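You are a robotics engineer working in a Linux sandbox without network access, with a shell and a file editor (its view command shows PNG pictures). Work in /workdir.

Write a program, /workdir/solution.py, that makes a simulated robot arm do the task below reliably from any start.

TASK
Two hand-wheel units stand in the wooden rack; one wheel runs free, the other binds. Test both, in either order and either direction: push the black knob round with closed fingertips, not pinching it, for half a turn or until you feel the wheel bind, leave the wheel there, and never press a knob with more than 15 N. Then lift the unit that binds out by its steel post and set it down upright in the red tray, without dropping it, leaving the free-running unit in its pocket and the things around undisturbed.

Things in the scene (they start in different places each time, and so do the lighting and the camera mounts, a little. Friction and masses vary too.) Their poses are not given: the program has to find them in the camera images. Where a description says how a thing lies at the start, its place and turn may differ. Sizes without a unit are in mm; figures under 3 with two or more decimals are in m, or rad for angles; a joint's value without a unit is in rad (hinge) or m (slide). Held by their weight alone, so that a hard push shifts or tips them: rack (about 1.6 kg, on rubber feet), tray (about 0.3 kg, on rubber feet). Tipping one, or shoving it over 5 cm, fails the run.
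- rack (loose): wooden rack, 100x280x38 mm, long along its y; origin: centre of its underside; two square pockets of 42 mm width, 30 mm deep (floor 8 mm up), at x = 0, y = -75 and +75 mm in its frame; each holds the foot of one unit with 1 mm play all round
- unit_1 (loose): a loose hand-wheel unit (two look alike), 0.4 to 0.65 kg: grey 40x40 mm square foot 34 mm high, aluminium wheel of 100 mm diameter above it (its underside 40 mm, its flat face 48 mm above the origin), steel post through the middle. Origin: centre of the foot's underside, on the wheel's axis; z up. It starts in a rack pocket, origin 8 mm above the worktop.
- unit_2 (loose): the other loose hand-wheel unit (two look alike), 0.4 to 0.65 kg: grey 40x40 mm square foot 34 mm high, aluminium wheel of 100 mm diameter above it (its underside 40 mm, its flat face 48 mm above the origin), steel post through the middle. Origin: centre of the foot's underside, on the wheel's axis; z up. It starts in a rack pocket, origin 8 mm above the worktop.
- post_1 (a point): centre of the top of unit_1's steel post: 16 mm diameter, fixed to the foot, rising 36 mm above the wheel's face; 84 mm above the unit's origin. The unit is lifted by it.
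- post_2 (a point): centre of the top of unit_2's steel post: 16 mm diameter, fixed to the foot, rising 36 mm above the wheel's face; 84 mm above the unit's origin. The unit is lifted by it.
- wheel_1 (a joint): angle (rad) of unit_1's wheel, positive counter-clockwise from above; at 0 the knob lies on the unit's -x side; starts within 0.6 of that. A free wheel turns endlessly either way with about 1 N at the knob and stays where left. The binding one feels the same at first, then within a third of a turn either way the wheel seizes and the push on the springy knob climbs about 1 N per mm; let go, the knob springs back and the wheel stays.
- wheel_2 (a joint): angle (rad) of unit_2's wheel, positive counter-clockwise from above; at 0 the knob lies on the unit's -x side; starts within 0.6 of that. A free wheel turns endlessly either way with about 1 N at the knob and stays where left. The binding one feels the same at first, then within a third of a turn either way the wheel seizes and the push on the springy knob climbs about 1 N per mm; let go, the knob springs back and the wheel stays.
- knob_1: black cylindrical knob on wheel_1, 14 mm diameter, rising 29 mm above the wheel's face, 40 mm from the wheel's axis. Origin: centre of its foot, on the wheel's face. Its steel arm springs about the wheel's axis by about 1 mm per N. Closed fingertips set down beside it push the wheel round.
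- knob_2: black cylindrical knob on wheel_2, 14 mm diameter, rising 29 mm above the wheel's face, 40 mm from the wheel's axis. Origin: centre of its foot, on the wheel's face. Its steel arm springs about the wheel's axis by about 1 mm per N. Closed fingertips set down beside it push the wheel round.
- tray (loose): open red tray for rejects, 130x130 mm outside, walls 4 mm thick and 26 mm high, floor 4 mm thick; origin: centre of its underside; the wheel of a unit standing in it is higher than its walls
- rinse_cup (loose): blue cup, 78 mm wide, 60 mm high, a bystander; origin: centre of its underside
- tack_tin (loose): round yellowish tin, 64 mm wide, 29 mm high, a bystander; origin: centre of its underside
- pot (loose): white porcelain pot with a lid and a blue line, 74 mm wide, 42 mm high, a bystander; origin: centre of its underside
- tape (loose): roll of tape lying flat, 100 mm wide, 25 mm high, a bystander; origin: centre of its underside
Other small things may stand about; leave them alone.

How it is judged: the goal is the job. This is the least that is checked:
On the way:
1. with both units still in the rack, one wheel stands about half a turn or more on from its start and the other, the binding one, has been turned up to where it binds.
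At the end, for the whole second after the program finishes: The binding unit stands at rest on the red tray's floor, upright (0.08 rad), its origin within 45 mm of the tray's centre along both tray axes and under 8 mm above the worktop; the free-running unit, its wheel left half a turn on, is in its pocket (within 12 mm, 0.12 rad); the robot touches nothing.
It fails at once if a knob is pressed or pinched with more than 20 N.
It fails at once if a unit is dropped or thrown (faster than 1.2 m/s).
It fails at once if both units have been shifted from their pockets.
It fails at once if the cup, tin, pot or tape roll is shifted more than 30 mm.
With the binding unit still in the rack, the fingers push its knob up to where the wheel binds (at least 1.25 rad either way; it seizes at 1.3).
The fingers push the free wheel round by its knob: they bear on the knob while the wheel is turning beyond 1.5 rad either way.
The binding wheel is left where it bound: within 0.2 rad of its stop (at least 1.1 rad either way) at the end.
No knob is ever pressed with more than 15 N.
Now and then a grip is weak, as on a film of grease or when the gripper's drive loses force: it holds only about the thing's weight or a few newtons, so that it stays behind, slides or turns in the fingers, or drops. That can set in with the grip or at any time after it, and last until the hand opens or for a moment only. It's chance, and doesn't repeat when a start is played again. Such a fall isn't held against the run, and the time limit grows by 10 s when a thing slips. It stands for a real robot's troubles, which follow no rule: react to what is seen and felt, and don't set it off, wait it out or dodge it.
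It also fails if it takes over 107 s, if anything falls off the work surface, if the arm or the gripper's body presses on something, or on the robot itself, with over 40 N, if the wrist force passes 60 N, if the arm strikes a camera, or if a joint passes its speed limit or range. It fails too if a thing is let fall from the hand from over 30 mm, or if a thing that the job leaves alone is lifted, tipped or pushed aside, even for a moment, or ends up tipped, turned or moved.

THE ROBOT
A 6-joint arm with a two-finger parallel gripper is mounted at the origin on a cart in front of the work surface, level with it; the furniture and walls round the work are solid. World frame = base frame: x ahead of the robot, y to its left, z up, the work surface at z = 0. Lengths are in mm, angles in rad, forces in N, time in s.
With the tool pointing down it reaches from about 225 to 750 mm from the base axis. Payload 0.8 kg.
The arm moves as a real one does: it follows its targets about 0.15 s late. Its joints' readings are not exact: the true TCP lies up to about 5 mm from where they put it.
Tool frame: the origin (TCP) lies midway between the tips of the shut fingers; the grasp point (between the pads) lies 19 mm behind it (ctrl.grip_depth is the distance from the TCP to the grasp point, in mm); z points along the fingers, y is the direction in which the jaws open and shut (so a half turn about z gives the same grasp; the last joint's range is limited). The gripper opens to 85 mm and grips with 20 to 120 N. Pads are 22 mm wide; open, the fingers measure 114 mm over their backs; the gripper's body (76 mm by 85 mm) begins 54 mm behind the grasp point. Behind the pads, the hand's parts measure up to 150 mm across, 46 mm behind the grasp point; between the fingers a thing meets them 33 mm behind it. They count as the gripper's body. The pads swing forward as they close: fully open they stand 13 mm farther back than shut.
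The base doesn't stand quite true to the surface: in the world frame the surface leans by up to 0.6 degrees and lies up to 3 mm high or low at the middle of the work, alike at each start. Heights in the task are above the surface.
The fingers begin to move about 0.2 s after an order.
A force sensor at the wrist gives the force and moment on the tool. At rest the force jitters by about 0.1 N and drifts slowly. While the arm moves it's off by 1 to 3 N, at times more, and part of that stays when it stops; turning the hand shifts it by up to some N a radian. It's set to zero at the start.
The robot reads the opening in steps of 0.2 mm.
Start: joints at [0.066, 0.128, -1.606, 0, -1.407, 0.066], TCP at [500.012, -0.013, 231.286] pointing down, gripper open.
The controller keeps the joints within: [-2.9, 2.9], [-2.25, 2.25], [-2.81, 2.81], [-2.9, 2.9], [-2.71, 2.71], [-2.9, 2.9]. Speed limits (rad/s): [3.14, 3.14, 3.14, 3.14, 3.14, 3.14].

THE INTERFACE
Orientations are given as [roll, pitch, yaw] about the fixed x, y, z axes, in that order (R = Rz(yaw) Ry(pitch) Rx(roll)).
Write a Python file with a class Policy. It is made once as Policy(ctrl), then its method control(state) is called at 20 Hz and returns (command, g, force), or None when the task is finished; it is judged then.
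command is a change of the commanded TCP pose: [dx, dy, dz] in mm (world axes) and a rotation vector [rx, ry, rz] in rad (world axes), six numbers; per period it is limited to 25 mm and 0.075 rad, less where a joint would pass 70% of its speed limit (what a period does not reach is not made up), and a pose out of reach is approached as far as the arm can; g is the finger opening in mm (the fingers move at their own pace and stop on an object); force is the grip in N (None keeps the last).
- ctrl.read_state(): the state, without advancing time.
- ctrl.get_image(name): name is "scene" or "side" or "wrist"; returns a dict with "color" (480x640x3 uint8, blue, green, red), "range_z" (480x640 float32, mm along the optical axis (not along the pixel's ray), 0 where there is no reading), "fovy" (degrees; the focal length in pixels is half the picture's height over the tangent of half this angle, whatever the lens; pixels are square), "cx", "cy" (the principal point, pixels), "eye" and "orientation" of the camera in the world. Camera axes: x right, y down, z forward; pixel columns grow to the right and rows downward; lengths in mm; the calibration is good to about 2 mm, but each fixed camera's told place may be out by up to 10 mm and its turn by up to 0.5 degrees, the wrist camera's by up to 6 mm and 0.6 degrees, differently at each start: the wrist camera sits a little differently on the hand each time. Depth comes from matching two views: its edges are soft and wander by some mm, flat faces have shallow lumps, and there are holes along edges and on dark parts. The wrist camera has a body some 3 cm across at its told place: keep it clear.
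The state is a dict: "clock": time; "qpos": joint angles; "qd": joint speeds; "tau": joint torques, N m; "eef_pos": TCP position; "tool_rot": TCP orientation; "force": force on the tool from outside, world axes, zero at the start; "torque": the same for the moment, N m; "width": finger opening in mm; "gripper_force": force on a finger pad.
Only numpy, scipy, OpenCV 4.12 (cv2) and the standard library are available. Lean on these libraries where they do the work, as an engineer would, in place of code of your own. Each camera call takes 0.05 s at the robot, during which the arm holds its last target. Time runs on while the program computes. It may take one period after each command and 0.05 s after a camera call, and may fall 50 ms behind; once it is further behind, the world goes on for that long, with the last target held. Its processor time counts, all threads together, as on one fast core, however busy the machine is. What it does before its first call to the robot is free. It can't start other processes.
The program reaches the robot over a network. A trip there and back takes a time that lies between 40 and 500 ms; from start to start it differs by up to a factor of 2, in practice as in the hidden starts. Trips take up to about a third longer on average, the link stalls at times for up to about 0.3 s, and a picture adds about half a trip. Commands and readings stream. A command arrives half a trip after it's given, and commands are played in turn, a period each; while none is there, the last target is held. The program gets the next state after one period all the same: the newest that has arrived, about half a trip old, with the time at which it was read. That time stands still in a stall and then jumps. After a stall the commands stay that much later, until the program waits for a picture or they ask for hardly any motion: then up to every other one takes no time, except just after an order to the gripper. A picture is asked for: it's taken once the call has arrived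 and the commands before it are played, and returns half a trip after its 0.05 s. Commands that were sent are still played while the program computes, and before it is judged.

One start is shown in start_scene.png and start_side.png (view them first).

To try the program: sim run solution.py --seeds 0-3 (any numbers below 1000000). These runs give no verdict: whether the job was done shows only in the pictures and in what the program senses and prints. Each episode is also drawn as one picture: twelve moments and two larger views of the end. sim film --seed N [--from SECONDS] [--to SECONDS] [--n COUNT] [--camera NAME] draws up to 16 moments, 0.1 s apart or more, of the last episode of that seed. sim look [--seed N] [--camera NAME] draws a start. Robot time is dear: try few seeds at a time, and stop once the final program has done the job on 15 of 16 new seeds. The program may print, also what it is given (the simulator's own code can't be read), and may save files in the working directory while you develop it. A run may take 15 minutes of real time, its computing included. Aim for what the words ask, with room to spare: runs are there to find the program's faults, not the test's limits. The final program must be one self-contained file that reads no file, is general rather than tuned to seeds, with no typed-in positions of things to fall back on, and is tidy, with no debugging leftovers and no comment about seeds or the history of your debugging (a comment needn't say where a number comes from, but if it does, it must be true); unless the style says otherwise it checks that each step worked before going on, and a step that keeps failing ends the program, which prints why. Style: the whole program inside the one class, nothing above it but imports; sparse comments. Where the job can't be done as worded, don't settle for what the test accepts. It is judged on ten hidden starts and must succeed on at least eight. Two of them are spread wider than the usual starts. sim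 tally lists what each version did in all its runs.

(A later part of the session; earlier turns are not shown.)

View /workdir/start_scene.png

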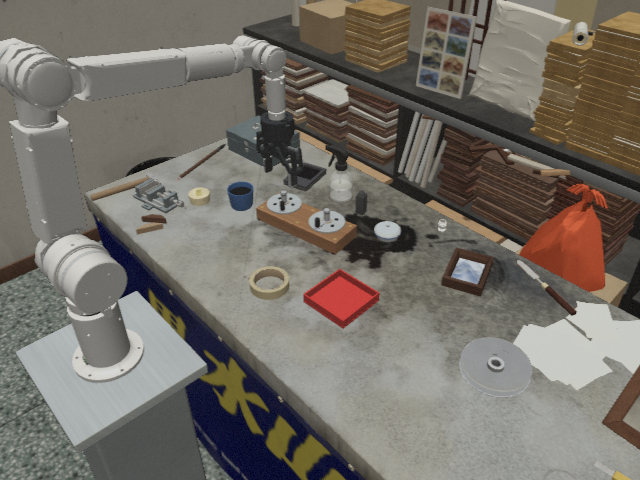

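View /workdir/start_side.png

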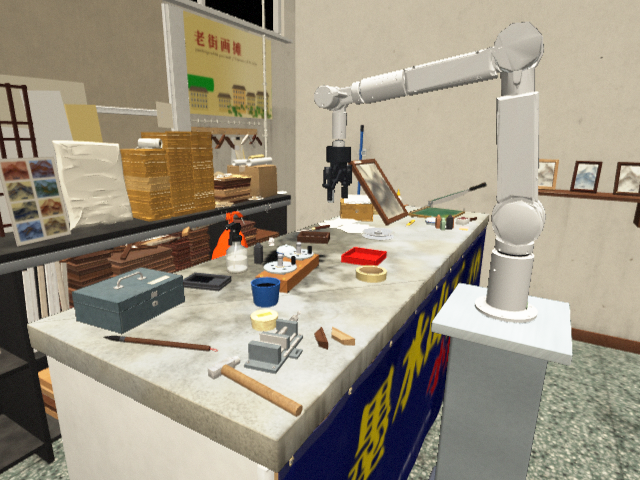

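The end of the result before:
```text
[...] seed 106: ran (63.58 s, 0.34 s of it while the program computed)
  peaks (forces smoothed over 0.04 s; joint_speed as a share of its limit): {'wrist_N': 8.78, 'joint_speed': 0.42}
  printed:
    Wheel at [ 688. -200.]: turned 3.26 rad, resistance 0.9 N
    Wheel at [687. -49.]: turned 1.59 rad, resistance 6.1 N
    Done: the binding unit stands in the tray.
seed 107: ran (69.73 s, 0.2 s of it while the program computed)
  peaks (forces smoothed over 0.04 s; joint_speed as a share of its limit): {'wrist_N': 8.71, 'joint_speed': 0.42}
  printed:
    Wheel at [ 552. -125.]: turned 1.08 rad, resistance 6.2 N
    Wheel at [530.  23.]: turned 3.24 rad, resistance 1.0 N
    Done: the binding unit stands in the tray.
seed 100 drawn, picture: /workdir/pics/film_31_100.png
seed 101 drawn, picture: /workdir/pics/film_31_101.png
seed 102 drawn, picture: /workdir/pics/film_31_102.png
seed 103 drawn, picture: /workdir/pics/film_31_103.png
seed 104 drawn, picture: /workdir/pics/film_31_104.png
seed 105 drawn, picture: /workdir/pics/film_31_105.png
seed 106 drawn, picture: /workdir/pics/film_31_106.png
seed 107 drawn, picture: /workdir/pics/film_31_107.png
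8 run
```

```bash
cd /workdir; sim run solution.py --seeds 108-115; cat > sheet.py <<'E'
import cv2,numpy as np,glob
for name,seeds in(('a.png',range(100,108)),('b.png',range(108,116))):
    T=[]
    for s in seeds:
        I=cv2.imread(glob.glob(f'pics/film_*_{s}.png')[0])
        r=lambda a:cv2.resize(a,(330,248),interpolation=cv2.INTER_CUBIC)
        t=np.hstack([r(I[75:188,75:225]),r(I[525:638,975:1125]),r(I[675:,:600])]);cv2.putText(t,str(s),(5,25),0,.8,(0,255,255),2);T.append(t)
    cv2.imwrite(name,np.hstack([np.vstack(T[:4]),np.vstack(T[4:])]))
E
python3 sheet.py
```

View /workdir/a.png

View /workdir/b.png

```text
seed 108: ran (69.41 s, 0.28 s of it while the program computed)
  peaks (forces smoothed over 0.04 s; joint_speed as a share of its limit): {'wrist_N': 10.32, 'joint_speed': 0.41}
  printed:
    Wheel at [553. -25.]: turned 0.74 rad, resistance 6.2 N
    Wheel at [602. 117.]: turned 3.26 rad, resistance 0.5 N
    Done: the binding unit stands in the tray.
seed 109: ran (73.9 s, 0.33 s of it while the program computed)
  peaks (forces smoothed over 0.04 s; joint_speed as a share of its limit): {'wrist_N': 7.77, 'joint_speed': 0.4}
  printed:
    Wheel at [578. -67.]: turned 3.27 rad, resistance 1.2 N
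    Wheel at [609.  80.]: turned 1.01 rad, resistance 6.9 N
    Done: the binding unit stands in the tray.
seed 110: ran (86.88 s, 0.49 s of it while the program computed)
  peaks (forces smoothed over 0.04 s; joint_speed as a share of its limit): {'wrist_N': 8.28, 'joint_speed': 0.43}
  printed:
    Wheel at [568.  41.]: turned 3.25 rad, resistance 0.9 N
    Wheel at [529. 185.]: turned 1.32 rad, resistance 7.0 N
    The unit slipped out of the fingers.
    Done: the binding unit stands in the tray.
seed 111: ran (64.62 s, 0.39 s of it while the program computed)
  peaks (forces smoothed over 0.04 s; joint_speed as a share of its limit): {'wrist_N': 8.13, 'joint_speed': 0.42}
  printed:
    Wheel at [ 634. -120.]: turned 3.29 rad, resistance 0.9 N
    Wheel at [590.  24.]: turned 1.22 rad, resistance 6.1 N
    Done: the binding unit stands in the tray.
seed 112: ran (69.37 s, 0.49 s of it while the program computed)
  peaks (forces smoothed over 0.04 s; joint_speed as a share of its limit): {'wrist_N': 14.97, 'joint_speed': 0.42}
  printed:
    Wheel at [532.  80.]: turned 3.26 rad, resistance 0.8 N
    Wheel at [482. 222.]: turned 1.91 rad, resistance 7.0 N
    Done: the binding unit stands in the tray.
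seed 113: ran (62.75 s, 0.42 s of it while the program computed)
  peaks (forces smoothed over 0.04 s; joint_speed as a share of its limit): {'wrist_N': 10.85, 'joint_speed': 0.41}
  printed:
    Wheel at [540. -73.]: turned 1.08 rad, resistance 6.5 N
    Wheel at [559.  75.]: turned 3.25 rad, resistance 1.2 N
    Done: the binding unit stands in the tray.
seed 114: ran (64.32 s, 0.29 s of it while the program computed)
  peaks (forces smoothed over 0.04 s; joint_speed as a share of its limit): {'wrist_N': 8.44, 'joint_speed': 0.42}
  printed:
    Wheel at [ 580. -121.]: turned 3.26 rad, resistance 0.6 N
    Wheel at [549.  26.]: turned 1.56 rad, resistance 5.8 N
    Done: the binding unit stands in the tray.
seed 115: ran (67.08 s, 0.33 s of it while the program computed)
  peaks (forces smoothed over 0.04 s; joint_speed as a share of its limit): {'wrist_N': 8.29, 'joint_speed': 0.41}
  printed:
    Wheel at [624. -75.]: turned 1.27 rad, resistance 6.1 N
    Wheel at [633.  73.]: turned 3.24 rad, resistance 1.1 N
    Done: the binding unit stands in the tray.
seed 108 drawn, picture: /workdir/pics/film_39_108.png
seed 109 drawn, picture: /workdir/pics/film_39_109.png
seed 110 drawn, picture: /workdir/pics/film_39_110.png
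seed 111 drawn, picture: /workdir/pics/film_39_111.png
seed 112 drawn, picture: /workdir/pics/film_39_112.png
seed 113 drawn, picture: /workdir/pics/film_39_113.png
seed 114 drawn, picture: /workdir/pics/film_39_114.png
seed 115 drawn, picture: /workdir/pics/film_39_115.png
8 run
```

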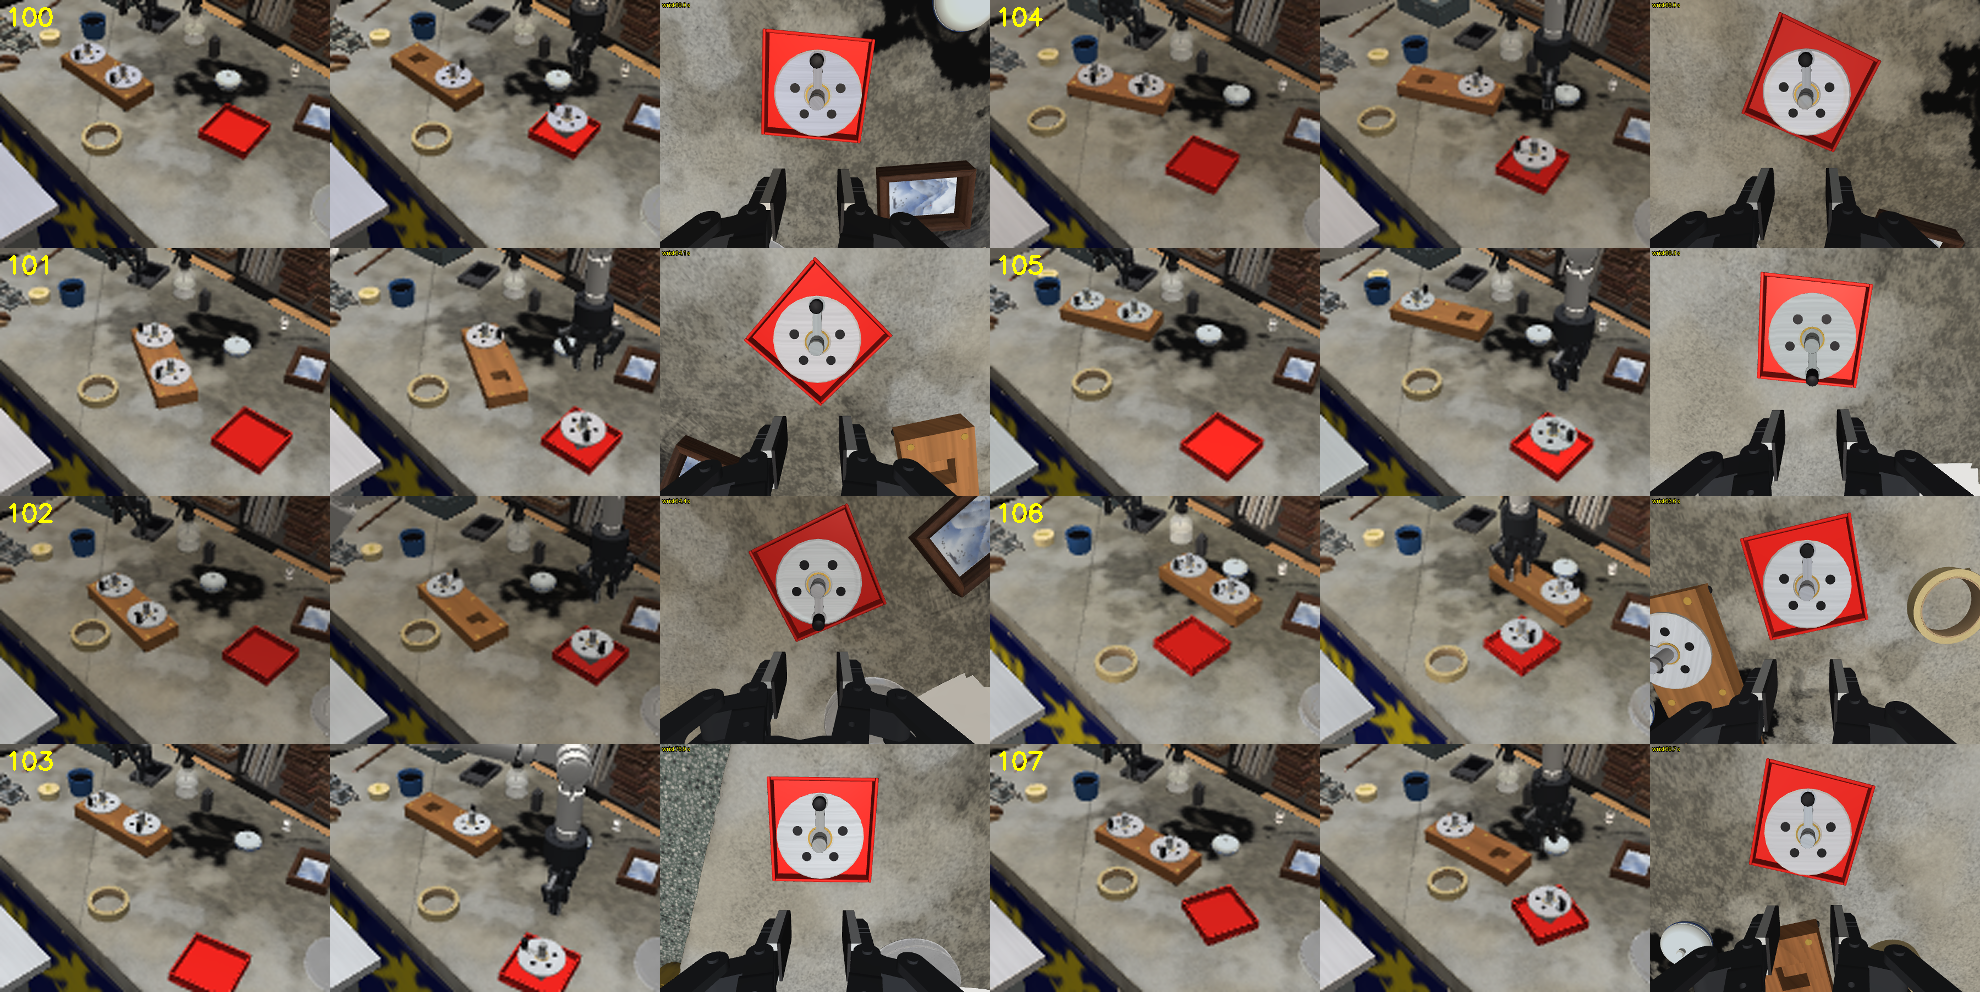

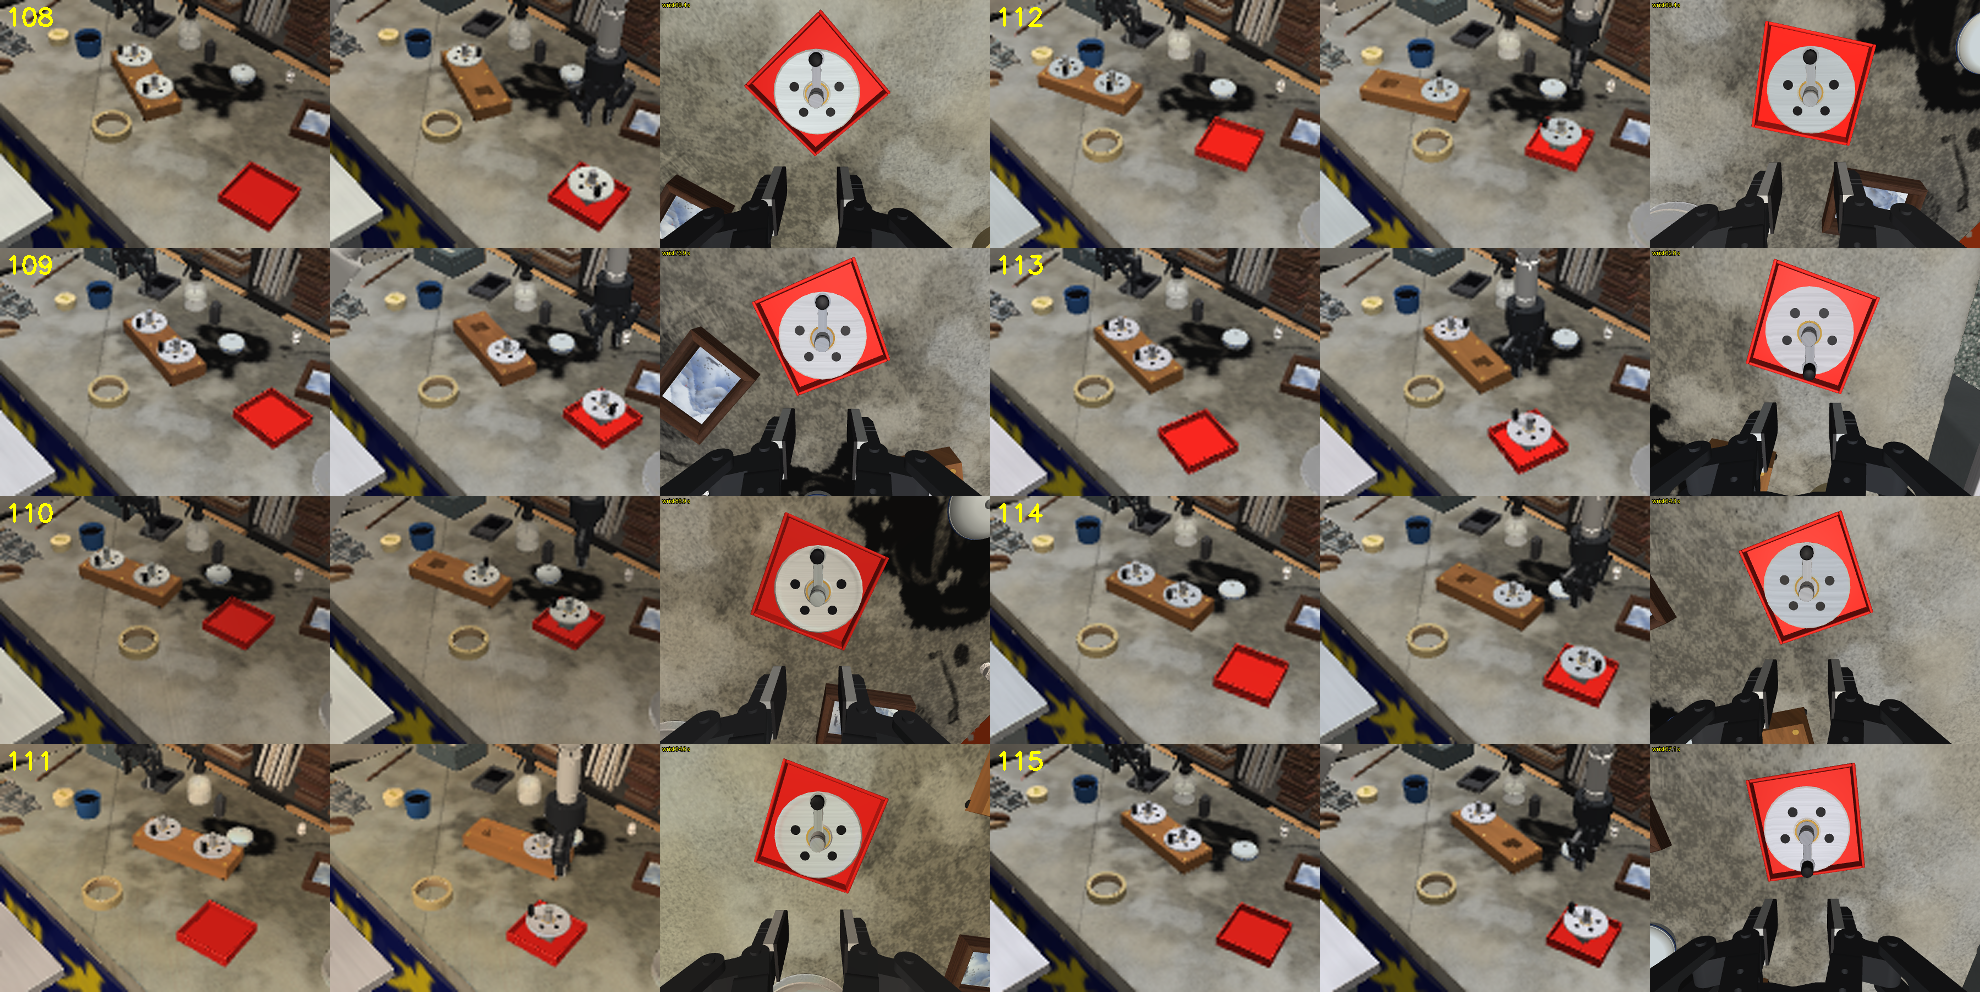

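```bash
cd /workdir; sim film --seed 112 --from 52 --to 62 --n 16 --camera side; sim film --seed 112 --from 52 --to 62 --n 16 --camera wrist; sim film --seed 110 --from 52 --to 67 --n 16 --camera scene
```

View /workdir/pics/film_39_112.png

```text
picture: /workdir/pics/part_1_112.png
picture: /workdir/pics/part_2_112.png
picture: /workdir/pics/part_3_110.png
```

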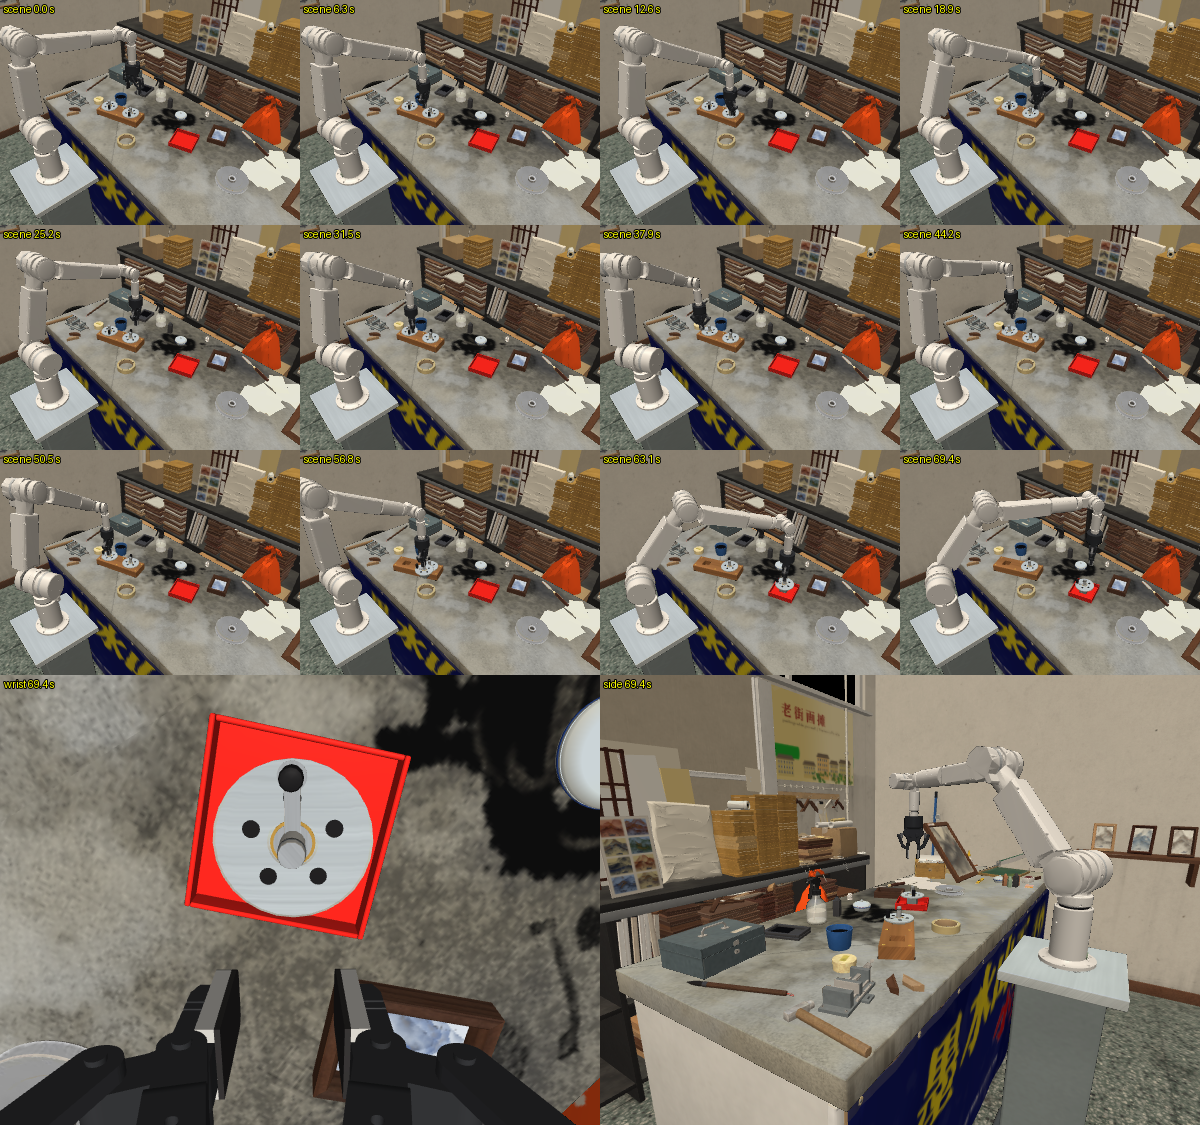

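View /workdir/pics/part_1_112.png

View /workdir/pics/part_2_112.png

View /workdir/pics/part_3_110.png

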